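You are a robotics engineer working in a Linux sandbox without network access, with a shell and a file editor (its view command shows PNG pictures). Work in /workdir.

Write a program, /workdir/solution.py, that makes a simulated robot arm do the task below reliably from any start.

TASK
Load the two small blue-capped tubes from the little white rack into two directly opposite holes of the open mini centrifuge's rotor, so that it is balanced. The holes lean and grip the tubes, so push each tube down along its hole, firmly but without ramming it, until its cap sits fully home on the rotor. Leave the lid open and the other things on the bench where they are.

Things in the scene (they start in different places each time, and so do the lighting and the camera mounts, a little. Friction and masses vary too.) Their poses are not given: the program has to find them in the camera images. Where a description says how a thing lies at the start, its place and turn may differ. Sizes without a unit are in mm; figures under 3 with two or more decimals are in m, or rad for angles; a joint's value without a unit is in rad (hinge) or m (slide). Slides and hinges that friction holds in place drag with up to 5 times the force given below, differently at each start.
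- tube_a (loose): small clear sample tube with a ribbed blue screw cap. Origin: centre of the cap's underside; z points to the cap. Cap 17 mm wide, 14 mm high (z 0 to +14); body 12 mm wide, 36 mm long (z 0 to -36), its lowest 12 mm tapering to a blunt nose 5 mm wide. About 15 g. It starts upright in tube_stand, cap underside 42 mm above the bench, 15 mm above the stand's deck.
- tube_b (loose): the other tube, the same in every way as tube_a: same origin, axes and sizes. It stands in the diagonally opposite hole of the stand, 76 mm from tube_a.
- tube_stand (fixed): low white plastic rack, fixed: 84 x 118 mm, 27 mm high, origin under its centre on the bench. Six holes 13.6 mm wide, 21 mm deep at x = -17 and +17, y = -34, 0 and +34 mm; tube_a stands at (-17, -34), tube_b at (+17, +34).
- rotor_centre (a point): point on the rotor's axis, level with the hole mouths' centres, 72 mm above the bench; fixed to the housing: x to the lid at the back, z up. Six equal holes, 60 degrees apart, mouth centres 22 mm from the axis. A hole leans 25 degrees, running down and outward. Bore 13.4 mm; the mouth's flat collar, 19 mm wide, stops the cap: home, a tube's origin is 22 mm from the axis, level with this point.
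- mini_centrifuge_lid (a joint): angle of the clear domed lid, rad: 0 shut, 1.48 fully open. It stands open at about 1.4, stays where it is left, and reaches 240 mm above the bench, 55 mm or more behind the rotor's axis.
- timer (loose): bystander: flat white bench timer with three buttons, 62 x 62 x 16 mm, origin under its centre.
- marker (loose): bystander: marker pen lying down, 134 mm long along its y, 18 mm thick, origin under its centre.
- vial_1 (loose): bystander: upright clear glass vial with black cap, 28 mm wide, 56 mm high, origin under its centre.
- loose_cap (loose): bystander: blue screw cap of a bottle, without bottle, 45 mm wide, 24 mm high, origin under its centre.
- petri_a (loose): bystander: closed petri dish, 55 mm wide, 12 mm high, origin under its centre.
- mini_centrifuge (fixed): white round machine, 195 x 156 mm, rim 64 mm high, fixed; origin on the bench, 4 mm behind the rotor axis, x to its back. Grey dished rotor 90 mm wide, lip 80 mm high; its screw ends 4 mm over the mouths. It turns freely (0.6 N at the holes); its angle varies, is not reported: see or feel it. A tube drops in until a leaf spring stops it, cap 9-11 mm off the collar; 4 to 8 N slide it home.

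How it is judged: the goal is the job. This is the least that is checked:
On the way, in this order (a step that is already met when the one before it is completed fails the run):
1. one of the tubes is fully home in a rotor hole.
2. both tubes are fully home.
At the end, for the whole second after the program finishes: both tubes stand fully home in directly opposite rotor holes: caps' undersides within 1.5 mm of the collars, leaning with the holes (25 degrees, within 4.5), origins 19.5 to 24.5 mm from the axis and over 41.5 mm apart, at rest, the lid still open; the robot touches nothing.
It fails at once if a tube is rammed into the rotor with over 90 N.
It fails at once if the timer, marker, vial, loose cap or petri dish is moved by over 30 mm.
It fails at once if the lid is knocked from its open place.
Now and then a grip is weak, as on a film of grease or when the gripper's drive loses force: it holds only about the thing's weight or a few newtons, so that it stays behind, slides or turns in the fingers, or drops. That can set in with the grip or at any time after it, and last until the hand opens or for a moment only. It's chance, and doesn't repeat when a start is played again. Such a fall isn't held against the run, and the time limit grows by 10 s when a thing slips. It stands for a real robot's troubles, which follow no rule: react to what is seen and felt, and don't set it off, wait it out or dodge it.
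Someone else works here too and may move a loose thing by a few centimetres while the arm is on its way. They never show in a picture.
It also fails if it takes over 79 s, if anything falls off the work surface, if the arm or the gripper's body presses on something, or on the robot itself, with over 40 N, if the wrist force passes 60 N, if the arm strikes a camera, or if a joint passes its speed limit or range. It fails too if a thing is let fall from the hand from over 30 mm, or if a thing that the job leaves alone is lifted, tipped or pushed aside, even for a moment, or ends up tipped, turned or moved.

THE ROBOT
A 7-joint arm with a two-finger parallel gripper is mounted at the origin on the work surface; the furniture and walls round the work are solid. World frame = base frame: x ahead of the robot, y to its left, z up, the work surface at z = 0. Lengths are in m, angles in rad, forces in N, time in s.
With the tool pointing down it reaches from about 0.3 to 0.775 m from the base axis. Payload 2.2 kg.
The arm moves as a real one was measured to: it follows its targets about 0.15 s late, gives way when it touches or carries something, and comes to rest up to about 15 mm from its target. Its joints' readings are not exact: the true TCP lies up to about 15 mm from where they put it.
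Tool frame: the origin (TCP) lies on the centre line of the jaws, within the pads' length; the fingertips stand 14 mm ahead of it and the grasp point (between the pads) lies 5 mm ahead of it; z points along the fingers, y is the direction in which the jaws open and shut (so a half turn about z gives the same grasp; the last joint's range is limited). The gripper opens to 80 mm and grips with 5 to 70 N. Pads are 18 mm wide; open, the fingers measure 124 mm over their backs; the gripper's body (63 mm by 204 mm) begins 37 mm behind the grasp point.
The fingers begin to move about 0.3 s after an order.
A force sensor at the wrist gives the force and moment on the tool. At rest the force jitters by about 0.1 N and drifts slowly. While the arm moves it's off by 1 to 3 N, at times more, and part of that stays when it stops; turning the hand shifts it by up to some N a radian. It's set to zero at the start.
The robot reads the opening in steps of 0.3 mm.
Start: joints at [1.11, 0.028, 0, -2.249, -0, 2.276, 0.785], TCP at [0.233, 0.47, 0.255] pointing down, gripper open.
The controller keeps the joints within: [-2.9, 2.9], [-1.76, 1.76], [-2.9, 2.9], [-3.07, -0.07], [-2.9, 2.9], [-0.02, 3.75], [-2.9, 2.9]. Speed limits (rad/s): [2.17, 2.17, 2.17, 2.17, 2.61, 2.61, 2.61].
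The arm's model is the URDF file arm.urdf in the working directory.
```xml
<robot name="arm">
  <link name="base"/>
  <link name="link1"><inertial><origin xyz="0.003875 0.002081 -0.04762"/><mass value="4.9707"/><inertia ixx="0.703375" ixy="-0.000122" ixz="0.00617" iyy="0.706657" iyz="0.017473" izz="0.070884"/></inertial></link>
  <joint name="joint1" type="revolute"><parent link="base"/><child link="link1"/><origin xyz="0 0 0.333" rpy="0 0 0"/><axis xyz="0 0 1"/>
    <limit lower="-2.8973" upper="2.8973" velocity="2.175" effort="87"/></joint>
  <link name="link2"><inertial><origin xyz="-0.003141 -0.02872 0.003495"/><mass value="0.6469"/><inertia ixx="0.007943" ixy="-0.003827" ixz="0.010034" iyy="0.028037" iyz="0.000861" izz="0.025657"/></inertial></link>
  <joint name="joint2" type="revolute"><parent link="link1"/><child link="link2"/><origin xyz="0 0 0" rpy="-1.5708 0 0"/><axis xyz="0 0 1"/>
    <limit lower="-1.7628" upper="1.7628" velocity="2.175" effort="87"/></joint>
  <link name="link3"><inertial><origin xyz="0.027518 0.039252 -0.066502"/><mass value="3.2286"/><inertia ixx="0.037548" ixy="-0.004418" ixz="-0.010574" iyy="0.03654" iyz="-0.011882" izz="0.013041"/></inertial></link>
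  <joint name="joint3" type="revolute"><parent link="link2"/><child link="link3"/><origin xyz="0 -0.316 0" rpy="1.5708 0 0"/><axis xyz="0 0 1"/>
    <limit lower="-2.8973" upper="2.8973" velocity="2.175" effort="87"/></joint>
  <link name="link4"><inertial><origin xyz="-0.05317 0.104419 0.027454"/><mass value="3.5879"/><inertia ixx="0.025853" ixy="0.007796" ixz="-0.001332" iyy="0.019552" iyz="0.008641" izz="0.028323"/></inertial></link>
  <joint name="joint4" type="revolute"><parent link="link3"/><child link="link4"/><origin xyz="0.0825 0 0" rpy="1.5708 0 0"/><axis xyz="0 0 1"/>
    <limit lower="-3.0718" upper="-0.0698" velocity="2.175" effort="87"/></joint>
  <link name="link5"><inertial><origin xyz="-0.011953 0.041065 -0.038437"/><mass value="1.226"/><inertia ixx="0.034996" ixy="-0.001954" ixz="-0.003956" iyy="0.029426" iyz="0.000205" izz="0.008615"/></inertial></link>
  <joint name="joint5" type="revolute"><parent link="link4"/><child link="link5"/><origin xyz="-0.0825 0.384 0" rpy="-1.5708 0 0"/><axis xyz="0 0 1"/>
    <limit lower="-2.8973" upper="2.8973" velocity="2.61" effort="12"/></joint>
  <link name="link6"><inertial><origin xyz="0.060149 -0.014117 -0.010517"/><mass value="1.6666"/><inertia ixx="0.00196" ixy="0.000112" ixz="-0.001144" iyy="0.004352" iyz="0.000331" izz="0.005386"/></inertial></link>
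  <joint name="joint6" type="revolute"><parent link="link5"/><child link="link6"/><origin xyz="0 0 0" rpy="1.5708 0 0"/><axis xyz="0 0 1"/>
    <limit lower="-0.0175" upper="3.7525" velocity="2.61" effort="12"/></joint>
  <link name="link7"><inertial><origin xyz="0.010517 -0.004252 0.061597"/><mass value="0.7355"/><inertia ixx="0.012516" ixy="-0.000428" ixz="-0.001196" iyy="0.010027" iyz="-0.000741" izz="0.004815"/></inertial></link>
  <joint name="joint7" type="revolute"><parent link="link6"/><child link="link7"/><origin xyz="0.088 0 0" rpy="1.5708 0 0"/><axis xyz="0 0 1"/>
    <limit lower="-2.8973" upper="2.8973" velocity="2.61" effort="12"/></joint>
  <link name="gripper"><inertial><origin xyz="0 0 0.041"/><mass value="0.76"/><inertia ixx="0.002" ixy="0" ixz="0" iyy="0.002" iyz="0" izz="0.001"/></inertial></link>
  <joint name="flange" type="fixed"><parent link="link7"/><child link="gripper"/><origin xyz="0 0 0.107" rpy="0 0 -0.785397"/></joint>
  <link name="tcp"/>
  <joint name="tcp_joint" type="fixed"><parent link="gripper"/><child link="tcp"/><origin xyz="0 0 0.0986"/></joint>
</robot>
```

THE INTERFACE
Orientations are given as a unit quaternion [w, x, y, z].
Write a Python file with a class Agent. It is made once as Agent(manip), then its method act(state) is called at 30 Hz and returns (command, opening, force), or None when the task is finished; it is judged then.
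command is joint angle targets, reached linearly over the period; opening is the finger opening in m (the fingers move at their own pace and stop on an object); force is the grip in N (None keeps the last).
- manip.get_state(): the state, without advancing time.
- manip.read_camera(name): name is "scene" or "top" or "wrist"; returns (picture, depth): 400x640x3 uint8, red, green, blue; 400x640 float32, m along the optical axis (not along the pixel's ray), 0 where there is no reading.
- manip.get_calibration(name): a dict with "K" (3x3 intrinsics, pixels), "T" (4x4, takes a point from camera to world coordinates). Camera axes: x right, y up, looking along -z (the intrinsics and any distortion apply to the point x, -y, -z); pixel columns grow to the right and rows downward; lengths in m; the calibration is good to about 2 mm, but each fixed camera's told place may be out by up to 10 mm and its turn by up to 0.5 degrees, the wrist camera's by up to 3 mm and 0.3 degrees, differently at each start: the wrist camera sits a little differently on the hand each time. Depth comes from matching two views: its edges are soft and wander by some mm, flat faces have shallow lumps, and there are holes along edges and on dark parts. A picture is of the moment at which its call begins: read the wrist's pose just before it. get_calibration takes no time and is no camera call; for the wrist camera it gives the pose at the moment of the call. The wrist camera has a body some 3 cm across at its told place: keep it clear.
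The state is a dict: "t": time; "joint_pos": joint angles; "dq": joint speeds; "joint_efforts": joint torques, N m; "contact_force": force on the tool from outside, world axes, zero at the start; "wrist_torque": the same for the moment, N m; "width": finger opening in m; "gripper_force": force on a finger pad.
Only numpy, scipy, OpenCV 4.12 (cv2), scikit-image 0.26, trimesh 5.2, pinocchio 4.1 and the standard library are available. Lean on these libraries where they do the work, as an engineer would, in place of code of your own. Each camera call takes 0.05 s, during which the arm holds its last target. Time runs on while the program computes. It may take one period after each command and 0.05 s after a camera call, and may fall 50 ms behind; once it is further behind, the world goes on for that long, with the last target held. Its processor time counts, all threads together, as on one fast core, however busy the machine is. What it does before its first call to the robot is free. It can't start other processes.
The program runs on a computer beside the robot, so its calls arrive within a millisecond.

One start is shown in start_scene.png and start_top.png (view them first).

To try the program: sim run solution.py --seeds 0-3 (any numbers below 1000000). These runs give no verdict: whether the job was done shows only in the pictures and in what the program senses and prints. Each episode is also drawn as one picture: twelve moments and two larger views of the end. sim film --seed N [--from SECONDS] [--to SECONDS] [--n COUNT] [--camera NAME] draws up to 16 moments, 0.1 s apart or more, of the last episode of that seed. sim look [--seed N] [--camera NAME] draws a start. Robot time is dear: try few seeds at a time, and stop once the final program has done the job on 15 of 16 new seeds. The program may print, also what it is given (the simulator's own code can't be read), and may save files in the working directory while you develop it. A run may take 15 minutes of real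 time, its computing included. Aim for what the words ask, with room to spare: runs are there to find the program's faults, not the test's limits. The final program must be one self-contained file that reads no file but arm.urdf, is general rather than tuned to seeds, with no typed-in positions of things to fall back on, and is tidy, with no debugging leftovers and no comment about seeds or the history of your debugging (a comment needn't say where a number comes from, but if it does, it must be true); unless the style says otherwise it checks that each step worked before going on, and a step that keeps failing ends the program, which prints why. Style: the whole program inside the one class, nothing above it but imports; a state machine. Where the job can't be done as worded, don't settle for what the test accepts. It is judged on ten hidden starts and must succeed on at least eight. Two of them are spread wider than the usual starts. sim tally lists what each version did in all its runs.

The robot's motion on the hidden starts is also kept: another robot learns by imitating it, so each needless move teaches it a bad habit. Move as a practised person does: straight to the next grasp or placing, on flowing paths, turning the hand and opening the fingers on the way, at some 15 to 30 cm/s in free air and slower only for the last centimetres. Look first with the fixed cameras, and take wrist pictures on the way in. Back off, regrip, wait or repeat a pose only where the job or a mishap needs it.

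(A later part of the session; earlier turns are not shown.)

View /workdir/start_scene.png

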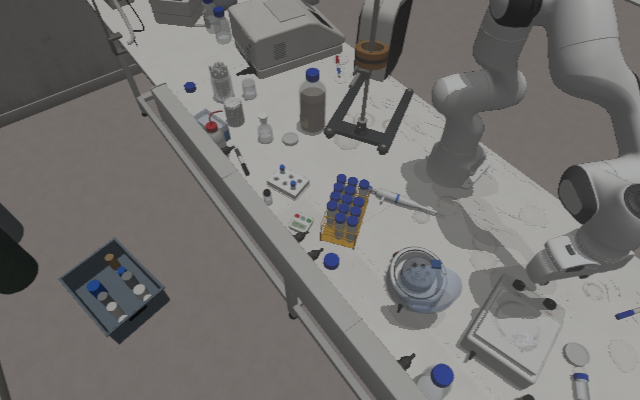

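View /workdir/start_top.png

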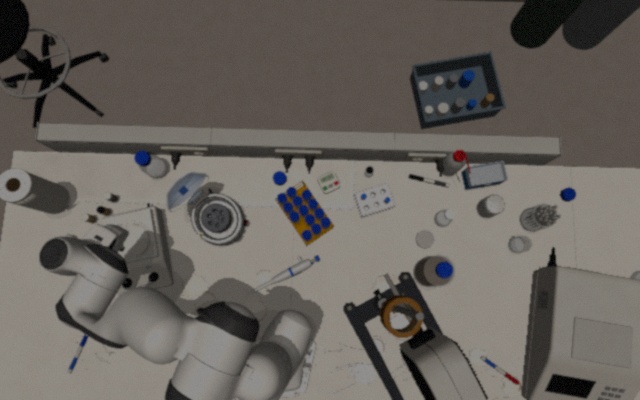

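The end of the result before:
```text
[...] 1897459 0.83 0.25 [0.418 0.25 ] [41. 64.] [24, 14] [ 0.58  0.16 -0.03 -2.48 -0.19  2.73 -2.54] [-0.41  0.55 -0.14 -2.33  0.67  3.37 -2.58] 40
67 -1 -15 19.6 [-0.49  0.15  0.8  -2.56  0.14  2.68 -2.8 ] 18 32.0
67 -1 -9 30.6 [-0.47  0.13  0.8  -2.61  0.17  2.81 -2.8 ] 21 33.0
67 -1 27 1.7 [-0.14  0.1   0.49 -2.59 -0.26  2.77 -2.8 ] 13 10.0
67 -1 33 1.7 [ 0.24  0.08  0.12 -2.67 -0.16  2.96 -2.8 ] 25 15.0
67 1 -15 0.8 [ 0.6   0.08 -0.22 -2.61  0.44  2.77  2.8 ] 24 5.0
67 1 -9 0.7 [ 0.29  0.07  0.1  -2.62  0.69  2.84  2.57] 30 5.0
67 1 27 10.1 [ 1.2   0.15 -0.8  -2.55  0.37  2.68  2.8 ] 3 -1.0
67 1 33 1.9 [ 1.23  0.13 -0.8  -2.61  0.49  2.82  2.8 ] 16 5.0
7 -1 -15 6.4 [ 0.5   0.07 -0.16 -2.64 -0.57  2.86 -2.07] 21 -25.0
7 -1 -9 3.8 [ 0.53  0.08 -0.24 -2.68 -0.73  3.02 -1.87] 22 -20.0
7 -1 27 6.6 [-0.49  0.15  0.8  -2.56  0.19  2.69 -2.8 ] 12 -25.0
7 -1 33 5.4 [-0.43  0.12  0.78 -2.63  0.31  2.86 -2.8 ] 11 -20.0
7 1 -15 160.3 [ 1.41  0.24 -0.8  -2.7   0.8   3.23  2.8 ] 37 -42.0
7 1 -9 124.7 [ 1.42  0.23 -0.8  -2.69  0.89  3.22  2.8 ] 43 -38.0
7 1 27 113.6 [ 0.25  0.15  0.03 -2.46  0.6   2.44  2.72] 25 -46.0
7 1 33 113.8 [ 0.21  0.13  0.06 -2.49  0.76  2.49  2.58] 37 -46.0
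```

```bash
cd /workdir && cat > dev/e3.py <<'E'
from ed import *
method('plan_order','''
    def plan_order(self, pair):
        """The nearer tube goes first, unless the two slants fit their surroundings better the other way round."""
        plans = []
        for order in (pair, pair[::-1]):
            picks, rooms = zip(*map(self.plan_at_rack, order, (0, 1), (self.target, self.postures[0])))
            plans.append((min(rooms), order, list(picks)))
            if min(rooms) > 0.025:
                break
        _, self.racked, self.picks = max(plans, key=lambda plan: plan[0])
''')
method('plan_at_rack','''
    def plan_at_rack(self, origin, index, start):
        """Posture and clearance for an upright tube that is bound for the first or the second hole.

        A best-first search round the tube for the least turning that is clear there and on the way in and out.
        """
        distance = np.linalg.norm(self.obstacles[:, :2] - origin[:2], axis=1)
        near = self.obstacles[(distance < 0.28) & (self.obstacles[:, 2] > 0.055)]
        tall = self.obstacles[(distance < 0.1 + self.obstacles[:, 2]) & (self.obstacles[:, 2] > 0.12)]
        grip, ends = self.slanted_grip(self.slants[index]), [start, self.postures[index]]
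        coming, going = (np.linalg.norm(self.pose(end).translation - origin) for end in ends)
        upright = self.easy_posture(origin, 0)

        def crowding(room):
            return (max(0, self.CLEARANCE - room) / 0.004) ** 2

        def appraise(last_joint):
            """Yields the cost as it grows with each check, and last of all the plan with it."""
            easy = np.r_[upright[:6], last_joint]
            q, miss = self.solve(self.tool_for(grip, (origin, self.UP), self.pose(easy).rotation[:, 0]), easy, 0.2)
            effort = np.sum((q - [*ends, easy]) ** 2, axis=1) @ [going / coming, 1, 2] + 1e4 * miss
            yield effort, None
            room = self.hand_room(self.pose(q), near)
            yield effort + crowding(room), None
            q = self.swing_elbow(q, tall)
            for step in self.stations(q, ends):
                room = min(self.arm_room(step, tall).min(initial=room), self.hand_room(self.pose(step), near))
                yield effort + crowding(room), None
            yield effort + crowding(room), (q, room)

        appraisals = heapq.merge(*map(appraise, np.linspace(-2.6, 2.6, 41)), key=lambda appraisal: appraisal[0])
        return next(plan for _, plan in appraisals if plan)

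    def stations(self, q, ends):
        """Postures along the first stretch of the routes from q to each of the ends."""
        spot = self.pose(q).translation
        yield q
        yield self.shift(q, np.r_[spot[:2], 0.12])
        for share, height in ((0.01, 0.17), (0.05, 0.2), (0.13, 0.213), (0.27, self.TRAVEL_HEIGHT)):
            for end in ends:
                point = spot + share * (self.pose(end).translation - spot)
                yield self.shift(q + 0.8 * share * (end - q), np.r_[point[:2], height])
''')
edit('import itertools\n','import heapq\nimport itertools\n',
'''        self.plan_loading(angles[np.cos(angles - self.lid_angle) > 0.68], (-1, 1))
        self.racked = self.plan_order(self.racked)
''','''        by_lid = angles[np.cos(angles - self.lid_angle) > 0.68]
        self.plan_loading(by_lid, (-1, 1))
        if self.hand_room(self.pose(self.postures[1]), self.lid_rim()) < 0.009:
            self.slants[1] += self.EXTRA_SLANT
            self.plan_loading(by_lid, (-1, 1))
        self.plan_order(self.racked)
''',
'''    LYING_SLANTS =''','''    EXTRA_SLANT = np.radians(6)  # for the second tube, where the lid leaves too little room
    LYING_SLANTS =''',
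'goal = self.plan_at_rack(self.racked[0], self.loaded)[0]','goal = self.picks.pop(0) if self.picks else self.plan_at_rack(self.racked[0], self.loaded, self.target)[0]',
'''        self.troubles[trouble] += 1
''','''        self.troubles[trouble] += 1
        self.picks = []
''',
'''        self.postures = self.planned_angle = None
''','''        self.postures = self.planned_angle = None
        self.picks = []  # postures at the rack, planned ahead and good until something goes wrong
''',
'''        tool = self.pose(q)
        while room(q)''','''        tool = self.pose(q)
        points = points[self.arm_room(q, points) < 2 * self.CLEARANCE]
        while room(q)''')
edit("s.racked=s.plan_order(s.racked);","(s.hand_room(s.pose(s.postures[1]),s.lid_rim())<.009) and (s.slants.__setitem__(1,np.radians(33)),s.plan_loading(an[np.cos(an-s.lid_angle)>.68],(-1,1)));s.plan_order(s.racked);",f='dev/kin.py')
edit("a.plan_at_rack(a.racked[1],1)","a.plan_at_rack(a.racked[1],1,a.target)",f='dev/k12.py')
E
python dev/e3.py; export OPENBLAS_NUM_THREADS=1; python dev/k12.py | head -13; python dev/kin2.py 260; python dev/kin.py 300
```

```text
1523738 0.83 0.2 [0.382 0.182] [45. 54.] [26, 11] [ 0.43  0.03  0.02 -2.67 -0.05  2.76 -2.76] [-0.06  0.51 -0.63 -2.27 -0.05  2.37  0.04] 32
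1620445 0.59 0.08 [0.422 0.162] [48. 67.] [24, 16] [ 1.23  0.13 -0.8  -2.61  0.49  2.82  2.8 ] [-0.59  0.56 -0.15 -2.    0.59  2.1   1.26] 45
1632612 0.44 0.07 [0.394 0.262] [33. 55.] [24, 14] [ 0.66  0.14 -0.07 -2.51 -0.22  2.73 -2.32] [-0.56  0.56 -0.01 -2.3   0.57  3.37 -2.69] 42
1633949 0.68 0.08 [0.43  0.214] [46. 13.] [24, 11] [ 0.36  0.16  0.09 -2.47  0.28  2.68 -2.72] [-0.67  0.64  0.14 -2.13  0.26  3.26 -2.76] 15
1657434 0.94 0.17 [0.422 0.298] [32. 59.] [25, 16] [ 0.74  0.23 -0.11 -2.37 -0.25  2.67 -2.24] [-0.39  0.45 -0.12 -2.57  0.41  3.5  -2.34] 32
1692725 0.43 0.07 [0.416 0.182] [37. 25.] [31, 11] [ 0.41  0.1  -0.   -2.56  0.04  2.71 -2.46] [ 0.03  0.39 -0.56 -2.44 -0.58  2.66 -0.11] 58
1743535 1.06 0.16 [0.442 0.258] [37. 17.] [24, 13] [ 0.49  0.23  0.02 -2.37  0.14  2.66 -2.45] [ 0.05  0.49 -0.66 -2.37 -0.38  2.67 -0.27] 42
1761762 0.94 0.18 [0.43  0.162] [31. 23.] [31, 10] [ 0.35  0.11  0.01 -2.54  0.05  2.71 -2.5 ] [ 0.06  0.49 -0.67 -2.39 -0.53  2.8  -0.38] 44
1845751 0.49 0.06 [0.442 0.222] [50. 25.] [25, 15] [ 0.29  0.2   0.15 -2.41  0.2   2.63 -2.8 ] [-0.14  0.64 -0.53 -2.25 -0.13  3.2  -1.52] 42
1848894 0.48 0.07 [0.396 0.262] [51. 57.] [32, 10] [ 0.55  0.15  0.04 -2.49 -0.01  2.69 -2.76] [-0.09  0.37 -0.52 -2.46 -0.55  2.6  -0.02] 42
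1875854 0.58 0.15 [0.398 0.198] [29. 43.] [31, 11] [ 0.47  0.08 -0.01 -2.6  -0.06  2.73 -2.53] [ 0.08  0.58 -0.72 -2.33 -0.36  2.88 -0.64] 41
1891384 0.66 0.07 [0.396 0.158] [43. 18.] [25, 14] [ 0.21  0.04  0.16 -2.64  0.26  2.71 -2.8 ] [-0.66  0.61  0.13 -2.21  0.04  3.3  -2.56] 19
1897459 0.59 0.13 [0.418 0.25 ] [41. 64.] [24, 14] [ 0.58  0.16 -0.03 -2.48 -0.19  2.73 -2.54] [-0.41  0.55 -0.14 -2.33  0.67  3.37 -2.58] 40
n key cx cy T v q4 bar t rod obst t lid
[[   0.   1523.      0.35   -0.31   23.35    1.41   -2.81   40.74   15.48   67.     30.86   14.08   10.63]
 [   1.   1620.      0.44   -0.26   22.15    1.4    -2.83   57.05   13.78   51.35   44.12   13.78   12.77]
 [   2.   1632.      0.43   -0.34   23.62    1.33   -2.79   42.94   15.08   54.17   41.75   15.38   12.1 ]
 [   3.   1633.      0.52   -0.38   23.78    0.95   -2.78   59.05   15.78   46.97   15.32   15.48   10.88]
 [   4.   1657.      0.39   -0.27   24.6     1.41   -2.84   31.92   15.63   97.6    35.62   15.48   12.86]
 [   5.   1692.      0.39   -0.24   22.15    1.41   -2.76   62.16   14.18   77.75   55.69    3.98   10.58]
 [   6.   1743.      0.35   -0.29   23.27    1.4    -2.84   38.31    3.03   87.09   37.91    5.13   12.51]
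 [   7.   1761.      0.37   -0.29   22.28    1.4    -2.83   41.06   14.88   97.3    37.65    4.28   10.49]
 [   8.   1845.      0.48   -0.36   23.82    1.4    -2.81   32.23   15.23   57.59   36.03    4.38   12.89]
 [   9.   1848.      0.34   -0.26   23.18    1.41   -2.84   30.28   14.88   93.35   42.14   15.38   10.13]
 [  10.   1875.      0.39   -0.32   22.88    1.4    -2.82   38.06    2.88   80.99   38.86   14.23   10.89]
 [  11.   1891.      0.52   -0.34   22.88    1.33   -2.81   57.05   15.08   51.34   18.95   15.58   12.96]
 [  12.   1897.      0.45   -0.34   23.55    1.17   -2.79   46.82   14.48   52.83   39.2    16.23   10.21]]
[   0.   1523.      0.32   -0.39   21.52    0.84   -2.91    6.06    2.88   25.96    7.59    2.88   10.13]
[ 259.   1897.      0.52   -0.23   27.37    1.41   -2.67   98.3    17.28  121.9    59.93   17.18   12.97]
[[  25.   1897.      0.4    -0.39   24.25    1.4    -2.87   17.42    2.88   48.63   11.19    4.68   10.21]
 [  48.   1848.      0.4    -0.29   23.02    1.38   -2.81   17.51   14.08   53.28   28.25   15.83   10.13]
 [  60.   1845.      0.39   -0.39   23.72    1.25   -2.81   10.78   16.18   55.29   19.63   16.28   12.89]
 [  75.   1875.      0.36   -0.37   23.75    1.4    -2.87   16.97    2.88   46.88   19.91    2.88   10.89]
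 [ 104.   1523.      0.35   -0.33   23.32    1.4    -2.86   16.14    3.08   58.55   18.15    5.43   10.63]
 [ 156.   1523.      0.34   -0.35   23.35    1.4    -2.88    6.06    3.08   45.91    7.83    3.68   10.63]
 [ 164.   1845.      0.34   -0.33   23.7     1.4    -2.85   13.12   15.33   73.59   19.68   15.33   12.87]
 [ 184.   1632.      0.32   -0.3    23.82    1.41   -2.89   11.39    4.48   57.52   10.57    3.58   12.15]
 [ 230.   1848.      0.32   -0.31   24.08    1.41   -2.89   11.18    4.48   53.09    7.59    5.08   10.13]]
seed rx ry lid psi tx ty T vmax amax q7 q3 lid hand t arm tip skew skew q7
[  0.     0.37   0.14  20.47 -37.54   0.31  -0.4   21.45   0.86   3.06   2.2   -2.92   7.19  -6.76   0.83  -3.88  26.69 -22.17 -22.17  -2.8    0.     8.75]
[299.     0.46   0.29  59.54  29.16   0.5   -0.22  26.17   1.41  34.71   2.87  -2.66  18.84  33.38  22.68  60.43  40.53  26.52  18.93   2.8    7.48  22.12]
[[  1.     0.42   0.28  26.05 -29.14   0.38  -0.34  23.98   1.4    3.77   2.58  -2.83  12.84  -3.67   0.98  40.15  27.66 -14.05 -18.91  -1.65   0.    11.82]
 [  3.     0.38   0.17  51.81 -16.89   0.34  -0.27  23.25   1.41   6.79   2.86  -2.84  11.77  -1.06   0.88  28.73  30.39  -6.88  -6.88  -2.65   0.    19.2 ]
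 [  6.     0.42   0.2   36.33 -13.87   0.4   -0.29  22.75   1.4    5.07   2.46  -2.75  10.99  -0.94   0.88  43.63  29.45  -3.87  -3.87  -2.29   0.    18.73]
 [  7.     0.43   0.28  50.81  22.7    0.38  -0.25  23.52   1.41   5.54   2.83  -2.74  13.82   1.54   0.98  54.64  29.06  13.18  12.64  -2.8    1.01  19.53]
 [  8.     0.4    0.27  34.92  12.38   0.38  -0.35  23.88   1.38   3.88   2.7   -2.8   10.58  -1.84   0.88  15.58  28.27   2.38   2.38  -2.7    0.    19.87]
 [  9.     0.45   0.18  44.04   2.6    0.38  -0.28  22.95   1.41   6.71   2.8   -2.78  10.2    0.35   0.93  44.43  27.97   2.6    2.6   -2.8    0.    18.97]
 [ 11.     0.38   0.21  43.98  17.74   0.34  -0.24  23.05   1.41   6.75   2.85  -2.82  12.01  -1.32   0.88  39.96  31.85  23.62   7.73  -2.8    2.49  18.97]
 [ 12.     0.4    0.26  31.3  -20.55   0.4   -0.36  23.92   1.3    3.23   2.33  -2.81  12.52  -0.14   0.88  40.52  28.12  -5.54 -10.51  -1.83   0.    11.68]
 [ 14.     0.43   0.2   45.68   5.92   0.46  -0.31  22.65   1.19   4.08   2.86  -2.74  10.17  11.06   0.83  42.18  28.69   0.92   0.92  -2.8    0.    18.6 ]
 [ 15.     0.43   0.26  33.9   28.79   0.39  -0.33  23.68   1.4    3.81   2.8   -2.83  11.48  -3.79   0.98  34.99  27.9   13.7   18.57  -2.8    0.    11.78]
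 [ 17.     0.44   0.16  42.26 -20.18   0.36  -0.34  23.92   1.41   5.97   2.77  -2.83  12.55  -4.58   0.93  40.81  29.96  -5.18 -10.15  -2.42   0.    11.45]
 [ 18.     0.41   0.24  33.86 -28.9    0.44  -0.32  23.22   0.92   3.68   2.79  -2.83  12.98  10.96   0.88  32.16  29.19 -13.81 -18.68  -1.82   0.    11.48]
 [ 19.     0.41   0.28  31.14 -27.53   0.38  -0.28  23.05   1.4    3.87   2.42  -2.82  12.86  -1.5    0.88  41.55  28.46 -12.47 -17.36  -1.74   0.    11.25]
 [ 20.     0.4    0.21  29.41   1.94   0.41  -0.38  23.68   1.23   4.05   2.47  -2.78  10.15   3.33   0.88  25.5   29.49   1.94   1.94  -2.46   0.    19.67]
 [ 22.     0.41   0.18  28.48  10.7    0.42  -0.25  22.02   1.4    3.66   2.79  -2.79  11.     1.8    0.98  38.62  28.53   0.7    5.7   -2.78   0.    17.97]
 [ 24.     0.4    0.2   42.09 -11.71   0.44  -0.31  22.65   1.34   4.     2.69  -2.77  11.16  -0.02   0.88  43.85  28.74  -1.71  -6.7   -2.46   0.    18.63]
 [ 26.     0.41   0.19  27.89  14.87   0.37  -0.31  23.32   1.41   5.72   2.8   -2.8   11.31  -1.4    0.88  37.32  28.21   4.87   4.87  -2.8    0.    19.3 ]
 [ 27.     0.43   0.19  25.15  -5.74   0.35  -0.36  23.88   1.41   5.8    2.61  -2.86  10.15  -5.71   0.93  35.77  28.61  -0.74  -0.74  -2.26   0.    19.87]
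 [ 28.     0.44   0.26  47.44  14.49   0.35  -0.34  23.97   1.4    3.9    2.82  -2.87  11.18  -3.88   0.93  14.99  27.39   4.49   4.49  -2.8    0.    19.95]
 [ 29.     0.38   0.22  40.75 -24.84   0.43  -0.36  23.55   1.19   3.83   2.71  -2.81  13.02   2.13   0.88  40.31  27.7   -9.81 -14.74  -1.98   0.    11.48]
 [ 30.     0.4    0.21  28.58   6.97   0.36  -0.33  23.42   1.4    4.27   2.68  -2.83  10.32  -4.37   0.98  20.14  28.74   1.97   1.97  -2.58   0.    19.37]
 [ 32.     0.39   0.22  36.56 -17.19   0.46  -0.25  22.35   1.4    3.93   2.46  -2.77  11.85   6.22   0.88  45.41  27.75  -7.18  -7.18  -2.09   0.    18.33]
 [ 34.     0.39   0.26  32.8    6.26   0.43  -0.28  22.98   1.4    3.9    2.53  -2.81  10.22   1.33   0.88  41.07  27.56   1.26   1.26  -2.51   0.    18.97]
 [ 35.     0.4    0.21  57.05  -0.25   0.31  -0.3   24.02   1.41   6.12   2.85  -2.83  10.07  -2.72   0.98   5.51  40.53   5.62   4.74  -2.8    2.06  20.  ]
 [ 36.     0.4    0.2   51.03 -26.83   0.46  -0.32  22.78   0.99   3.55   2.77  -2.79  10.07  11.21   0.88  43.45  28.4  -11.77 -11.77  -2.27   0.    18.77]
 [ 37.     0.43   0.24  23.1   19.06   0.38  -0.33  23.55   1.4    3.92   2.76  -2.84  12.42  -4.8    0.93  34.52  28.3    4.05   9.03  -2.67   0.    19.53]
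 [ 38.     0.41   0.19  46.17  -8.1    0.43  -0.33  22.72   1.32   3.97   2.75  -2.79  10.51   1.07   0.88  36.91  28.34   1.9   -3.1   -2.73   0.    18.7 ]
 [ 39.     0.42   0.22  25.73  -7.35   0.45  -0.26  22.52   1.4    4.12   2.34  -2.79  10.38  10.67   0.88  37.27  28.2    2.65  -2.35  -2.1    0.    18.5 ]
 [ 40.     0.43   0.24  52.37  11.2    0.46  -0.26  22.45   1.4    3.98   2.84  -2.77  11.08  11.06   0.88  43.31  28.39   6.63   6.2   -2.8    0.9   18.47]
 [ 41.     0.45   0.26  25.34  24.27   0.46  -0.35  23.75   1.12   3.99   2.76  -2.75  12.84   7.43   0.93  36.04  28.23   9.25  14.18  -2.76   0.    11.62]
 [ 42.     0.43   0.21  50.04  -8.21   0.36  -0.25  23.02   1.41   6.62   2.8   -2.82  10.53  -4.5    0.93  41.67  29.24   1.79  -3.21  -2.76   0.    19.03]
 [ 43.     0.43   0.14  21.19  29.16   0.37  -0.34  22.78   1.4    4.97   2.85  -2.81   9.89  -3.5    0.93  22.2   27.38  15.09  18.93  -2.8    2.19  11.35]
 [ 44.     0.39   0.19  37.36  20.78   0.37  -0.27  22.95   1.41   6.73   2.85  -2.8   13.03  -1.4    0.88  41.45  27.75  26.52  10.74  -2.8    2.48  18.87]
 [ 45.     0.42   0.22  50.34  -1.64   0.43  -0.27  22.38   1.4    3.83   2.84  -2.79  10.13   2.85   0.98  42.08  27.84   3.36  -1.64  -2.8    0.    18.37]
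 [ 46.     0.44   0.17  33.63   3.67   0.35  -0.29  23.28   1.41   6.03   2.79  -2.84  10.32  -4.52   0.93  36.59  30.15  -1.33   3.67  -2.79   0.    19.23]
 [ 47.     0.44   0.25  38.64  27.59   0.38  -0.28  23.08   1.4    4.6    2.8   -2.82  10.5   -3.57   0.98  42.34  27.14  12.52  17.41  -2.8    0.    11.38]
 [ 48.     0.41   0.23  40.39   1.28   0.46  -0.27  22.48   1.4    4.13   2.7   -2.79  10.11   7.67   0.88  40.96  27.89   1.28   1.28  -2.7    0.    18.47]
 [ 50.     0.43   0.25  41.34  17.05   0.38  -0.3   23.52   1.4    5.18   2.8   -2.78  11.82  -2.01   0.88  41.74  29.19   7.04   7.04  -2.8    0.    19.53]
 [ 52.     0.42   0.22  40.55  19.84   0.44  -0.25  22.22   1.4    4.34   2.82  -2.8   12.68   6.4    0.88  36.13  28.27  10.11   9.8   -2.8    0.65  18.2 ]
 [ 54.     0.4    0.22  28.23   6.41   0.36  -0.33  23.42   1.4    4.33   2.67  -2.84  10.24  -4.73   0.98  27.3   29.16   1.41   1.41  -2.53   0.    19.4 ]
 [ 55.     0.44   0.27  28.96 -15.16   0.43  -0.27  22.95   1.4    3.92   2.47  -2.8   11.37   4.4    0.98  38.45  27.96  -5.15  -5.15  -1.99   0.    18.97]
 [ 56.     0.43   0.16  53.46  -9.99   0.44  -0.36  22.78   1.22   5.26   2.83  -2.76  10.08   4.88   0.93  39.18  29.22   0.01   0.01  -2.8    0.    18.73]
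 [ 57.     0.43   0.21  53.38 -32.96   0.35  -0.32  23.85   1.41   6.46   2.87  -2.85  10.82  -6.07   0.98  27.17  28.62 -17.77 -17.77  -2.27   0.    19.83]
 [ 58.     0.4    0.26  32.81 -20.3    0.36  -0.32  23.55   1.4    4.2    2.7   -2.85  12.51  -4.38   0.98  37.07  32.99  -5.3  -10.27  -1.89   0.    11.65]
 [ 59.     0.42   0.27  24.98  -2.34   0.41  -0.28  22.92   1.4    4.41   2.28  -2.74  10.18   3.38   0.88  48.15  27.57  -2.34  -2.34  -2.14   0.    18.93]
 [ 60.     0.4    0.16  27.53 -28.11   0.43  -0.36  23.08   1.4    4.6    2.69  -2.79  13.14   5.74   0.88  42.04  31.13 -13.04 -17.92  -1.8    0.    11.35]
 [ 61.     0.4    0.26  46.71  -4.17   0.47  -0.3   23.28   1.4    4.45   2.71  -2.79  10.38   9.77   0.88  44.51  28.29   0.83  -4.17  -2.62   0.    19.27]
 [ 62.     0.42   0.24  47.86 -30.59   0.46  -0.26  22.55   1.4    4.     2.69  -2.78  10.5   10.9    0.88  44.09  28.35 -15.47 -15.47  -2.11   0.    18.57]
 [ 63.     0.42   0.29  28.11   2.2    0.38  -0.34  24.12   1.4    3.72   2.7   -2.86  10.17  -4.35   0.98  31.24  29.18   2.2    2.2   -2.25   0.    20.13]
 [ 65.     0.38   0.22  35.09 -21.38   0.43  -0.34  23.35   1.22   3.45   2.53  -2.81  12.79   1.58   0.88  36.56  27.69  -6.37 -11.33  -1.91   0.    11.38]
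 [ 66.     0.44   0.24  28.04   9.41   0.43  -0.27  22.62   1.4    4.21   2.59  -2.8   10.79  10.52   0.98  29.79  28.74  -0.59   4.4   -2.59   0.    18.63]
 [ 67.     0.41   0.16  40.55 -22.72   0.39  -0.34  22.92   1.41   5.72   2.81  -2.81  12.81   7.32   0.83  26.58  29.86  -7.7  -12.65  -2.25   0.    11.25]
 [ 68.     0.41   0.25  44.86  -7.29   0.43  -0.3   23.05   1.04   3.57   2.77  -2.82  10.37   8.1    0.88  28.77  28.15  -2.29  -2.29  -2.53   0.    19.07]
 [ 69.     0.42   0.22  54.31 -10.23   0.42  -0.26  22.22   1.4    3.79   2.87  -2.8   10.94   4.63   0.98  43.66  27.61  -0.23  -5.22  -2.79   0.    18.23]
 [ 70.     0.41   0.24  35.02  22.88   0.34  -0.28  23.25   1.4    4.96   2.8   -2.82  10.61  -2.75   0.98  25.41  29.3    7.87  12.81  -2.8    0.    11.42]
 [ 71.     0.39   0.22  50.23 -12.15   0.35  -0.3   23.32   1.41   5.69   2.63  -2.81  10.53  -0.85   0.88  24.84  29.74  -2.15  -2.15  -2.61   0.    19.3 ]
 [ 72.     0.44   0.16  32.48 -25.63   0.35  -0.35  24.93   1.41   5.72   2.7   -2.88  12.93  13.82   0.93  11.3   29.6  -10.59 -15.5   -2.04   0.    13.3 ]
 [ 75.     0.39   0.16  46.44  -5.39   0.41  -0.26  22.75   1.41  12.48   2.85  -2.81  10.12   2.62   0.88  54.32  29.26  -0.02  -0.39  -2.8    0.94  18.67]
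 [ 76.     0.43   0.27  45.11  -1.86   0.35  -0.35  24.55   1.4    4.48   2.68  -2.84  10.14  -4.53   0.98  35.01  29.22  -1.86  -1.86  -2.65   0.    20.53]
 [ 77.     0.44   0.22  29.96  -9.9    0.38  -0.34  23.45   1.4    4.04   2.58  -2.82  10.9   -4.59   0.93  41.91  28.43   0.1   -4.89  -2.19   0.    19.43]
 [ 78.     0.41   0.26  40.51   9.71   0.41  -0.31  23.45   1.4    4.28   2.8   -2.76  10.87  -1.32   0.88  43.27  29.85  -0.29   4.71  -2.8    0.    19.43]
 [ 80.     0.43   0.16  27.03   8.65   0.45  -0.36  22.95   1.3    4.04   2.77  -2.76  10.62   9.48   0.83  35.7   29.25  -1.35   3.65  -2.77   0.    18.93]
 [ 81.     0.41   0.17  56.15 -19.53   0.42  -0.32  22.38   1.37   4.32   2.82  -2.8    9.6   -0.79   0.88  30.51  28.67  -4.53  -4.53  -2.76   0.    18.37]
 [ 82.     0.44   0.25  32.1   26.7    0.41  -0.26  22.95   1.4    4.83   2.8   -2.71  11.85   7.91   0.98  50.34  27.76  11.65  16.55  -2.8    0.    11.22]
 [ 83.     0.4    0.14  45.06 -26.62   0.41  -0.35  22.82   1.41   5.65   2.82  -2.83  10.05  -1.74   0.88  40.91  30.18 -11.56 -11.56  -2.29   0.    18.77]
< truncated lines 107-190 >
...58  -6.43 -11.39  -2.12   0.    11.12]
 [183.     0.45   0.28  47.4   17.38   0.4   -0.35  23.83   1.4    3.65   2.8   -2.8   11.91  -0.38   0.93  33.88  27.88   7.37   7.37  -2.8    0.    19.88]
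 [184.     0.39   0.22  50.64  -7.58   0.41  -0.36  23.55   1.4    4.08   2.72  -2.79  10.42  -1.42   0.88  44.26  28.2   -2.58  -2.58  -2.72   0.    19.53]
 [185.     0.39   0.22  34.55 -11.48   0.39  -0.38  24.28   1.4    4.84   2.5   -2.81  11.12   1.51   0.88  42.37  29.7   -1.48  -6.47  -2.18   0.    20.2 ]
 [186.     0.42   0.23  50.42  -7.16   0.45  -0.26  22.38   1.4    4.12   2.74  -2.81  10.35   9.74   0.88  39.11  27.8   -2.16  -2.16  -2.74   0.    18.37]
 [187.     0.39   0.19  40.19 -21.97   0.34  -0.32  23.62   1.41   6.28   2.7   -2.82  12.78  -3.48   0.98  14.35  29.35  -6.96 -11.92  -2.14   0.    11.48]
 [188.     0.39   0.24  49.45 -12.72   0.47  -0.33  23.32   1.02   3.56   2.62  -2.77  10.67  11.4    0.88  44.11  28.2   -2.71  -2.71  -2.51   0.    19.27]
 [189.     0.41   0.16  38.45  11.18   0.46  -0.23  21.45   1.4    6.7    2.85  -2.75  11.07   5.63   0.88  52.82  28.26   7.21   6.17  -2.8    2.46  17.37]
 [190.     0.42   0.17  53.73 -14.51   0.45  -0.27  21.78   1.4    3.97   2.87  -2.77  11.19   5.35   0.88  41.38  28.58  -4.51  -4.51  -2.8    0.    17.73]
 [191.     0.45   0.26  24.36  -0.41   0.45  -0.28  23.08   1.4    4.12   2.53  -2.8   10.08  10.48   0.98  39.97  28.35  -0.41  -0.41  -2.23   0.    19.1 ]
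 [192.     0.42   0.23  26.26 -20.57   0.45  -0.37  23.78   0.9    3.36   2.65  -2.8   12.51  11.94   0.88  38.59  29.63  -5.57 -10.54  -1.84   0.    11.75]
 [194.     0.44   0.26  33.36  -4.47   0.42  -0.26  22.58   1.4    3.95   2.49  -2.8   10.43   4.82   0.88  37.79  28.52   0.53  -4.47  -2.33   0.    18.6 ]
 [196.     0.44   0.21  46.36   9.21   0.46  -0.28  22.38   1.4    4.14   2.82  -2.78  10.75  11.1    0.98  38.36  29.66  -0.71   4.21  -2.8    0.18  18.4 ]
 [197.     0.45   0.26  51.74 -17.48   0.39  -0.24  22.3    1.4    4.08   2.7   -2.82  11.94  -3.61   0.93  37.03  28.64  -7.46  -7.46  -2.51   0.    18.35]
 [199.     0.43   0.23  23.36 -15.33   0.44  -0.22  22.12   1.4    4.19   2.28  -2.78  11.41  10.92   0.88  60.41  27.94  -5.32  -5.32  -1.89   0.    18.07]
 [200.     0.42   0.23  26.84 -16.17   0.44  -0.31  23.02   1.15   3.85   2.8   -2.81  11.59   5.63   0.88  41.35  28.49  -6.16  -6.16  -1.94   0.    19.  ]
 [201.     0.46   0.22  39.54  -4.03   0.44  -0.24  22.15   1.4    3.74   2.68  -2.73  10.36  -3.01   0.93  43.7   27.     0.97  -4.03  -2.59   0.    18.17]
 [202.     0.41   0.21  48.84  -7.6    0.39  -0.33  23.28   1.4    4.67   2.75  -2.79  10.42  -1.68   0.88  40.55  28.85  -2.6   -2.6   -2.75   0.    19.27]
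 [205.     0.45   0.17  52.66  18.76   0.33  -0.34  23.98   1.41   6.63   2.87  -2.92   8.83   3.19   3.93  14.23  26.8    3.75   3.27   2.77   0.83  19.87]
 [206.     0.44   0.2   53.92 -34.61   0.36  -0.27  23.32   1.41   6.46   2.87  -2.82  11.08  -4.99   0.93  41.91  28.91 -19.37 -19.37  -2.28   0.    18.97]
 [207.     0.4    0.21  55.05 -20.53   0.38  -0.29  23.18   1.41   5.75   2.87  -2.84  12.58  -4.29   0.98  38.65  29.4   -5.52 -10.49  -2.53   0.    11.32]
 [209.     0.4    0.23  47.31  13.34   0.34  -0.27  23.58   1.41   6.12   2.86  -2.83  10.84  -4.     0.98  27.51  40.26   9.16   3.34  -2.8    1.88  19.57]
 [210.     0.43   0.24  37.62  -0.62   0.34  -0.31  23.88   1.4    5.12   2.67  -2.84  10.09  -4.75   0.98  28.42  29.34  -0.62  -0.62  -2.57   0.    19.9 ]
 [211.     0.41   0.2   28.62   9.94   0.43  -0.37  23.38   1.4    4.31   2.72  -2.76  10.9    0.97   0.88  44.93  28.7   -0.05   4.94  -2.72   0.    19.37]
 [212.     0.42   0.19  39.5    7.67   0.45  -0.36  23.18   1.38   4.13   2.8   -2.75  10.43   4.54   0.88  37.29  28.21   2.67   2.67  -2.8    0.    19.13]
 [213.     0.43   0.25  36.26 -12.47   0.4   -0.25  22.28   1.37   3.53   2.41  -2.81  10.61  -2.14   0.88  44.4   28.37  -2.47  -2.47  -2.22   0.    18.27]
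 [214.     0.39   0.21  27.36  26.81   0.42  -0.27  22.55   1.4    5.87   2.85  -2.79   9.97   0.99   0.98  39.91  27.34  12.39  16.65  -2.8    1.42  11.25]
 [215.     0.45   0.15  59.38  -8.24   0.45  -0.25  24.87   1.41   8.17   2.87  -2.69  10.76   6.96   0.93  43.71  27.94  -8.23  -9.02   2.8    1.09  20.78]
 [216.     0.44   0.24  35.84  -0.1    0.46  -0.25  22.45   1.4    3.89   2.54  -2.77  10.08   9.8    0.88  44.89  27.11  -0.1   -0.1   -2.54   0.    18.47]
 [218.     0.44   0.23  48.37 -10.14   0.37  -0.35  24.25   1.41   4.71   2.76  -2.81  10.93  -3.42   0.93  42.17  29.81  -0.14  -5.14  -2.64   0.    20.27]
 [220.     0.44   0.18  51.1    3.93   0.4   -0.28  23.15   1.41   5.88   2.87  -2.78  10.35   1.4    0.93  42.23  29.83   9.43   3.93  -2.8    1.12  18.73]
 [221.     0.41   0.18  55.78 -15.55   0.38  -0.25  23.68   1.41   7.25   2.87  -2.77  11.45   0.51   0.98  51.5   28.93  -5.54  -5.54  -2.8    0.    18.97]
 [222.     0.41   0.24  46.22   5.76   0.44  -0.31  23.02   1.24   4.11   2.8   -2.81  10.16   3.19   0.88  36.96  27.3    0.76   0.76  -2.8    0.    19.  ]
 [223.     0.45   0.2   46.88 -28.17   0.47  -0.35  23.08   1.12   3.9    2.86  -2.75  12.94   7.33   0.93  26.95  29.31 -13.09 -17.97  -2.27   0.    11.38]
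 [224.     0.42   0.19  43.2  -36.63   0.38  -0.26  22.68   1.41   6.92   2.86  -2.75  11.34  -1.16   0.98  45.34  29.16 -21.3  -21.3   -1.99   0.     9.15]
 [226.     0.43   0.24  52.62  -2.86   0.35  -0.28  23.65   1.41   5.13   2.86  -2.84  10.22  -4.04   0.98  40.68  28.32   2.14  -2.86  -2.8    0.    19.67]
 [227.     0.41   0.21  27.19  -4.86   0.4   -0.24  22.18   1.4    5.5    2.46  -2.77  10.48   1.58   0.98  32.13  28.94   0.14  -4.86  -2.23   0.    18.17]
 [228.     0.42   0.21  40.02 -23.06   0.44  -0.33  23.05   1.14   3.88   2.8   -2.79  12.76   5.05   0.88  35.21  28.63  -8.04 -12.98  -2.14   0.    11.35]
 [230.     0.39   0.22  51.59   7.98   0.41  -0.26  22.32   1.4    5.64   2.87  -2.79  10.49  -1.18   0.98  36.86  27.19  14.12   2.98  -2.8    2.67  18.27]
 [231.     0.42   0.27  26.46  -1.95   0.44  -0.33  23.68   1.14   3.93   2.8   -2.82  10.15   3.91   0.88  37.56  27.31  -1.95  -1.95  -2.17   0.    19.7 ]
 [232.     0.42   0.23  41.44 -25.26   0.41  -0.35  23.48   1.4    3.79   2.68  -2.79  12.86   2.31   0.88  34.1   28.79 -10.22 -15.14  -2.07   0.    11.55]
 [233.     0.38   0.23  24.76   1.71   0.34  -0.27  23.08   1.41   5.14   2.25  -2.82  10.13  -0.67   0.88  28.5   28.73   1.71   1.71  -2.23   0.    19.03]
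 [234.     0.43   0.21  33.89 -15.97   0.43  -0.28  22.45   1.4    3.94   2.54  -2.79  11.55   5.25   0.98  40.44  28.98  -5.97  -5.97  -2.18   0.    18.43]
 [235.     0.41   0.15  23.   -17.     0.39  -0.3   22.22   1.41   5.57   2.39  -2.8   11.8    2.57   0.98  44.62  29.57  -6.99  -6.99  -1.98   0.    18.17]
 [236.     0.43   0.19  51.75  -7.69   0.41  -0.31  23.18   1.41   5.73   2.85  -2.74  10.44   8.95   0.83  41.97  29.8    2.31  -2.69  -2.8    0.    19.2 ]
 [237.     0.41   0.15  28.53  18.87   0.36  -0.36  23.15   1.4    6.51   2.85  -2.84  12.35  -4.09   0.98  14.51  27.72   9.79   8.85  -2.8    2.19  19.1 ]
 [238.     0.41   0.25  52.69 -17.14   0.4   -0.29  23.12   1.4    4.58   2.69  -2.75  11.84  -1.04   0.88  45.53  29.61  -7.13  -7.13  -2.48   0.    19.13]
 [241.     0.39   0.19  49.34 -23.81   0.36  -0.32  23.62   1.41   6.19   2.87  -2.81  12.86  -0.79   0.88  28.37  28.26  -8.79 -13.72  -2.33   0.    11.32]
 [242.     0.39   0.26  37.72 -30.23   0.45  -0.29  23.02   1.26   4.05   2.47  -2.8   10.46   3.8    0.88  40.13  28.72 -15.12 -15.12  -1.81   0.    19.  ]
 [243.     0.41   0.27  52.74   2.71   0.38  -0.35  23.85   1.4    3.67   2.8   -2.81  10.21  -1.3    0.88  16.19  28.71   2.71   2.71  -2.8    0.    19.87]
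 [244.     0.39   0.21  35.49   3.78   0.37  -0.29  23.18   1.4    4.92   2.68  -2.82  10.33  -1.23   0.98  41.41  29.24  -1.22   3.78  -2.67   0.    19.13]
 [245.     0.41   0.21  24.88 -18.04   0.43  -0.32  22.88   1.28   3.37   2.8   -2.8   12.1    0.29   0.88  42.2   27.81  -3.04  -8.03  -1.83   0.    18.87]
 [247.     0.44   0.25  43.89  -9.37   0.41  -0.35  23.65   1.4    3.88   2.6   -2.78  10.78   6.21   0.83  40.01  27.84   0.63  -4.37  -2.47   0.    19.67]
 [248.     0.42   0.24  27.25  18.85   0.48  -0.34  23.58   1.15   3.4    2.76  -2.77  12.35  10.77   0.88  33.18  27.84   3.85   8.83  -2.76   0.    19.57]
 [250.     0.4    0.23  28.12 -14.53   0.34  -0.27  22.82   1.41   5.     2.29  -2.81  11.19  -1.76   0.98  31.95  29.87  -4.52  -4.52  -1.93   0.    18.8 ]
 [252.     0.42   0.22  48.57 -14.26   0.42  -0.31  22.75   1.4    4.     2.66  -2.81  11.11  -2.03   0.88  36.08  29.01  -4.25  -4.25  -2.55   0.    18.73]
 [253.     0.39   0.24  23.64  18.49   0.31  -0.28  25.77   1.41   5.89   2.67  -2.84  12.23  12.19   0.98  11.29  27.84   3.49   8.47  -2.66   0.    21.75]
 [254.     0.41   0.22  46.98 -36.23   0.44  -0.32  22.92   1.18   3.44   2.84  -2.78  11.37   2.92   0.88  41.59  28.82 -20.92 -20.92  -2.01   0.    18.9 ]
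 [255.     0.44   0.21  50.92 -16.04   0.46  -0.28  22.45   1.4    4.39   2.76  -2.76  11.56  11.72   0.98  38.25  28.23  -6.04  -6.04  -2.62   0.    18.47]
 [256.     0.43   0.27  53.85 -25.91   0.37  -0.34  23.82   1.4    4.19   2.81  -2.81  12.88  -1.44   0.88  19.74  28.09 -10.86 -15.78  -2.31   0.    11.62]
 [258.     0.41   0.26  47.16  19.75   0.44  -0.27  22.68   1.4    3.94   2.84  -2.81  12.65   4.31   0.88  37.44  27.59  10.31   9.72  -2.8    1.23  18.63]
 [259.     0.42   0.22  45.44  -5.69   0.38  -0.25  23.15   1.41   5.95   2.68  -2.74  10.15   1.49   0.98  46.51  30.34  -0.69  -0.69  -2.68   0.    19.13]
 [260.     0.44   0.24  45.64  19.7    0.43  -0.3   22.75   1.3    3.87   2.82  -2.8   12.63   8.56   0.83  33.74  27.25   9.98   9.67  -2.8    0.62  18.77]
 [262.     0.44   0.22  50.85  -3.13   0.43  -0.28  22.38   1.4    3.94   2.86  -2.81  10.25   3.59   0.88  36.82  28.01   1.87  -3.12  -2.8    0.    18.4 ]
 [263.     0.4    0.16  23.37  12.04   0.41  -0.24  21.75   1.4    5.63   2.8   -2.8   10.5    4.26   0.98  34.12  29.43   2.04   2.04  -2.76   0.    17.7 ]
 [264.     0.41   0.21  35.71 -33.72   0.35  -0.38  25.57   1.41   7.23   2.74  -2.9   10.93   4.07  17.03  20.8   32.32 -18.51 -18.51  -1.83   0.    21.52]
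 [265.     0.4    0.15  52.06  -8.16   0.42  -0.37  23.12   1.4    9.05   2.85  -2.79   9.82   2.92   0.88  33.14  29.9    2.68   1.84  -2.8    2.12  19.03]
 [266.     0.4    0.21  51.56 -35.79   0.4   -0.34  23.55   1.4    4.51   2.87  -2.79  11.29   0.85   0.88  36.37  28.63 -20.5  -20.5   -2.08   0.    19.3 ]
 [268.     0.44   0.22  51.57 -16.16   0.37  -0.36  24.32   1.41   4.92   2.76  -2.81  11.59  -5.03   0.93  42.97  30.55  -6.15  -6.15  -2.62   0.    20.33]
 [269.     0.4    0.21  29.86  23.1    0.33  -0.25  22.98   1.41   6.22   2.84  -2.82  10.19  -2.05   0.98  30.99  32.41   8.38  13.02  -2.8    0.7   11.08]
 [270.     0.41   0.25  39.55 -23.39   0.36  -0.37  23.98   1.4    4.15   2.57  -2.85  12.76  -6.59   0.98  12.5   29.05  -8.37 -13.31  -2.     0.    11.82]
 [271.     0.44   0.27  44.03 -29.07   0.35  -0.32  23.85   1.41   4.84   2.7   -2.82  12.9   -3.97   0.93  29.88  27.28 -13.98 -18.85  -2.07   0.    11.58]
 [272.     0.41   0.2   44.3   -2.87   0.38  -0.26  23.08   1.41   6.79   2.78  -2.76  10.22  -0.6    0.98  41.68  27.82   2.13  -2.87  -2.77   0.    19.07]
 [273.     0.39   0.26  46.28   6.23   0.41  -0.24  24.63   1.41   7.75   2.8   -2.76  10.21  -1.72   0.88  43.9   27.39   1.23   1.23  -2.8    0.    20.62]
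 [274.     0.44   0.19  38.94  12.83   0.44  -0.3   22.35   1.33   4.48   2.84  -2.79  10.7   11.47   0.93  32.31  28.05   2.83   2.83  -2.8    0.    18.33]
 [275.     0.45   0.26  21.6  -19.1    0.37  -0.39  24.38   1.4    4.49   2.33  -2.82  12.28  -4.43   0.93  43.12  30.3   -4.1   -9.08  -1.77   0.    11.98]
 [276.     0.43   0.17  34.5   16.75   0.37  -0.35  24.08   1.41   5.91   2.85  -2.82  11.74  -4.43   0.93  42.74  28.26   7.25   6.74  -2.8    1.14  20.07]
 [277.     0.42   0.18  37.57 -35.2    0.34  -0.32  23.38   1.41   6.22   2.77  -2.83  11.18  -4.47   0.98  21.76  29.52 -19.93 -19.93  -1.91   0.    19.33]
 [279.     0.38   0.27  24.37 -13.75   0.45  -0.32  23.62   1.16   3.42   2.49  -2.79  10.95   3.47   0.88  41.76  28.15  -3.74  -3.74  -1.74   0.    19.6 ]
 [280.     0.44   0.24  47.54  -1.35   0.38  -0.29  23.45   1.41   5.52   2.8   -2.76  10.11   6.08   0.98  40.61  27.88  -1.35  -1.35  -2.8    0.    19.47]
 [281.     0.41   0.28  29.38  -0.74   0.39  -0.28  23.12   1.4    3.69   2.7   -2.82  10.09  -1.13   0.88  28.94  27.65  -0.74  -0.74  -2.23   0.    19.13]
 [282.     0.42   0.18  46.24  -3.65   0.36  -0.28  23.25   1.41   6.7    2.8   -2.8   10.     2.67   0.98  37.89  28.46   1.35   1.35  -2.8    0.    19.2 ]
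 [283.     0.44   0.19  38.32  21.74   0.46  -0.34  22.92   1.22   4.21   2.85  -2.75  13.41   5.06   0.93  31.24  27.77  17.44  11.69  -2.8    1.68  18.9 ]
 [284.     0.42   0.16  42.92  12.52   0.4   -0.31  22.72   1.41   6.04   2.85  -2.78  11.31   6.49   0.98  43.9   28.72  18.66   7.51  -2.8    2.7   18.7 ]
 [286.     0.41   0.24  28.26 -10.74   0.45  -0.27  22.75   1.4    3.98   2.41  -2.82  11.01   8.98   0.88  40.59  28.31  -0.74  -5.73  -2.02   0.    18.73]
 [288.     0.43   0.2   51.68   0.88   0.37  -0.37  23.85   1.4    4.61   2.87  -2.82  10.09  -1.43   0.98   5.57  28.59   0.88   0.88  -2.8    0.    19.57]
 [289.     0.44   0.15  31.98 -19.91   0.42  -0.28  21.75   1.4    3.99   2.42  -2.8    9.61   0.99   0.93  32.19  29.21  -4.91  -4.91  -2.19   0.    17.73]
 [290.     0.41   0.18  35.63 -27.85   0.44  -0.32  22.58   1.03   3.75   2.78  -2.8   13.07   9.59   0.88  32.98  29.12 -12.78 -17.67  -1.96   0.    11.22]
 [291.     0.39   0.21  49.58  13.09   0.32  -0.3   26.17   1.41   6.87   2.85  -2.9   11.43   3.5    6.13   2.06  40.15  19.53   8.08  -2.8    3.35  22.12]
 [292.     0.43   0.24  46.47   4.25   0.39  -0.35  23.62   1.4    3.94   2.8   -2.81  10.39   0.7    0.98  32.54  27.81  -0.75   4.25  -2.8    0.    19.63]
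 [293.     0.43   0.27  32.08 -17.91   0.4   -0.29  22.95   1.4    3.86   2.32  -2.78  12.06  -0.29   0.88  42.04  29.83  -2.91  -7.9   -1.96   0.    18.97]
 [294.     0.42   0.22  43.89 -24.37   0.4   -0.31  22.95   1.4    4.98   2.74  -2.79  12.83   5.47   0.98  44.01  28.26  -9.35 -14.28  -2.19   0.    11.15]
 [296.     0.42   0.21  33.72 -25.61   0.42  -0.34  23.05   1.24   3.06   2.71  -2.81  12.89   7.86   0.83  40.5   29.4  -10.57 -15.48  -1.94   0.    11.32]
 [297.     0.38   0.18  32.17 -13.91   0.43  -0.24  21.88   1.4    4.36   2.39  -2.84  11.01   3.36   0.88  46.51  27.97  -3.91  -3.91  -2.13   0.    17.8 ]
 [298.     0.42   0.23  38.76  17.1    0.44  -0.3   22.85   1.19   3.86   2.8   -2.81  11.83  10.34   0.88  28.65  27.84   7.09   7.09  -2.8    0.    18.83]
 [299.     0.43   0.2   21.5   21.67   0.35  -0.22  22.82   1.41   6.55   2.8   -2.82  12.65  -0.59   0.93  43.99  28.07   6.66  11.62  -2.8    0.    10.75]]
```

```bash
cd /workdir && export OPENBLAS_NUM_THREADS=1; python dev/k2.py 1 27 270 | cut -c1-110; sed -i 's/^def rim(a):/O=O[~((O[:,1]>0)\&(O[:,0]<.24)\&(O[:,2]>.15))]\ndef rim(a):/; s/(R\[:,13\]<12)|(R\[:,15\]<12)/(R[:,13]<8)|(R[:,15]<8)|(R[:,20]>4.5)/' dev/kin.py; python dev/kin.py 300 | head -40; python - <<'E'
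import sys;sys.path[:0]=['.','dev']
from c import *
from off import M
from solution import Agent
for f in sorted(glob.glob('data/start*')):
    a=Agent(M(pickle.load(open(f,'rb'))));P=a.look_from('scene').points.reshape(-1,3);print(np.sum((abs(P[:,0]-.18)<.06)&(abs(P[:,1]-.27)<.08)&(P[:,2]>.15)&(P[:,2]<.33)),end=' ')
E
```

```text
1 0.9833333333333333 [0.2639 0.3024 0.2503] [0.18  0.336 0.288] [-0.0001 -0.0917 -0.0345] [ 0.88 -0.31 -0.04 -
27 0.9333333333333332 [0.2597 0.3094 0.251 ] [0.18  0.336 0.288] [-0.0094 -0.084  -0.0357] [ 0.88 -0.31 -0.01 
270 0.9833333333333333 [0.262  0.299  0.2504] [0.18  0.336 0.288] [ 0.0043 -0.0901 -0.0371] [ 0.86 -0.32 -0.01
seed rx ry lid psi tx ty T vmax amax q7 q3 lid hand t arm tip skew skew q7
[  0.     0.37   0.14  20.47 -37.54   0.31  -0.4   21.22   0.84   3.06   2.04  -2.99   7.19  -6.29   0.38  -7.95  26.3  -22.17 -22.17  -2.8    0.     8.75]
[299.     0.46   0.29  59.54  29.16   0.5   -0.22  25.77   1.66  34.71   2.87  -2.72  18.84  40.45  23.03  90.52  41.31  26.52  18.93   2.8    7.48  21.75]
[[  2.     0.4    0.19  48.8   16.72   0.45  -0.29  23.15   1.39   6.06   2.87  -2.84  12.51  35.73   0.43  43.1   27.55   1.72   1.05   2.8    7.48   9.68]
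 [ 35.     0.4    0.21  57.05  -0.25   0.31  -0.3   24.02   1.41   6.12   2.85  -2.83  10.07   5.84   5.43   5.51  40.53   5.62   4.74  -2.8    2.06  20.  ]
 [ 72.     0.44   0.16  32.48 -25.63   0.35  -0.35  23.25   1.41   6.32   2.7   -2.87  12.93   6.79   4.58  24.8   29.47 -10.59 -15.5   -2.04   0.    11.78]
 [135.     0.42   0.18  55.71   3.51   0.43  -0.25  21.78   1.18   5.2    2.87  -2.82  18.84  36.37   0.43  44.92  27.37  -6.48  -6.48   2.8    6.     8.75]
 [149.     0.38   0.18  29.09  15.21   0.34  -0.36  24.22   1.41   7.98   2.85  -2.88  11.38   2.43   4.58  24.65  28.86   5.74   5.21  -2.8    1.31  20.13]
 [175.     0.42   0.22  23.32 -20.72   0.33  -0.36  23.78   1.4    4.37   2.53  -2.9   12.55  -3.72   4.48  -7.95  32.79  -5.72 -10.68  -1.77   0.    11.68]
 [193.     0.42   0.18  47.99  19.88   0.32  -0.31  23.15   1.41   5.63   2.87  -2.83  12.8   25.31   5.13  11.68  27.05   4.87   4.49   2.8    6.9    9.68]
 [195.     0.38   0.15  51.12  26.93   0.47  -0.3   22.32   1.16   4.77   2.83  -2.87   8.37  36.85   0.43  44.78  31.87  11.87   6.9    2.73   6.03  17.8 ]
 [205.     0.45   0.17  52.66  18.76   0.33  -0.34  23.45   1.41   6.09   2.87  -2.9    8.83  -6.29   5.33  16.77  27.45   3.75   3.27   2.77   0.83  19.33]
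 [261.     0.4    0.23  55.11  15.77   0.42  -0.27  22.88   1.36   5.23   2.87  -2.84  12.42  36.33   0.43  45.07  28.91   0.77   0.77   2.8    6.     9.22]
 [264.     0.41   0.21  35.71 -33.72   0.35  -0.38  23.98   1.4    4.55   2.62  -2.87  10.93   4.07  15.48  16.31  30.57 -18.51 -18.51  -1.83   0.    19.93]
 [275.     0.45   0.26  21.6  -19.1    0.37  -0.39  24.38   1.4    4.49   2.33  -2.82  12.28   1.82  15.98  43.12  30.3   -4.1   -9.08  -1.77   0.    11.98]
 [288.     0.43   0.2   51.68   0.88   0.37  -0.37  23.85   1.4    4.61   2.87  -2.82  10.09   9.04  15.38   5.57  28.59   0.88   0.88  -2.8    0.    19.57]
 [291.     0.39   0.21  49.58  13.09   0.32  -0.3   24.02   1.41   6.01   2.85  -2.83  11.43   8.03   5.43   6.36  41.31  19.53   8.08  -2.8    3.35  19.97]
 [299.     0.43   0.2   21.5   21.67   0.35  -0.22  22.08   1.66  11.24   2.8   -2.99  12.66  31.6   14.28  30.85  27.98   6.66  11.62  -2.8    0.    10.82]]
0 0 1 0 0 0 0 0 0
```

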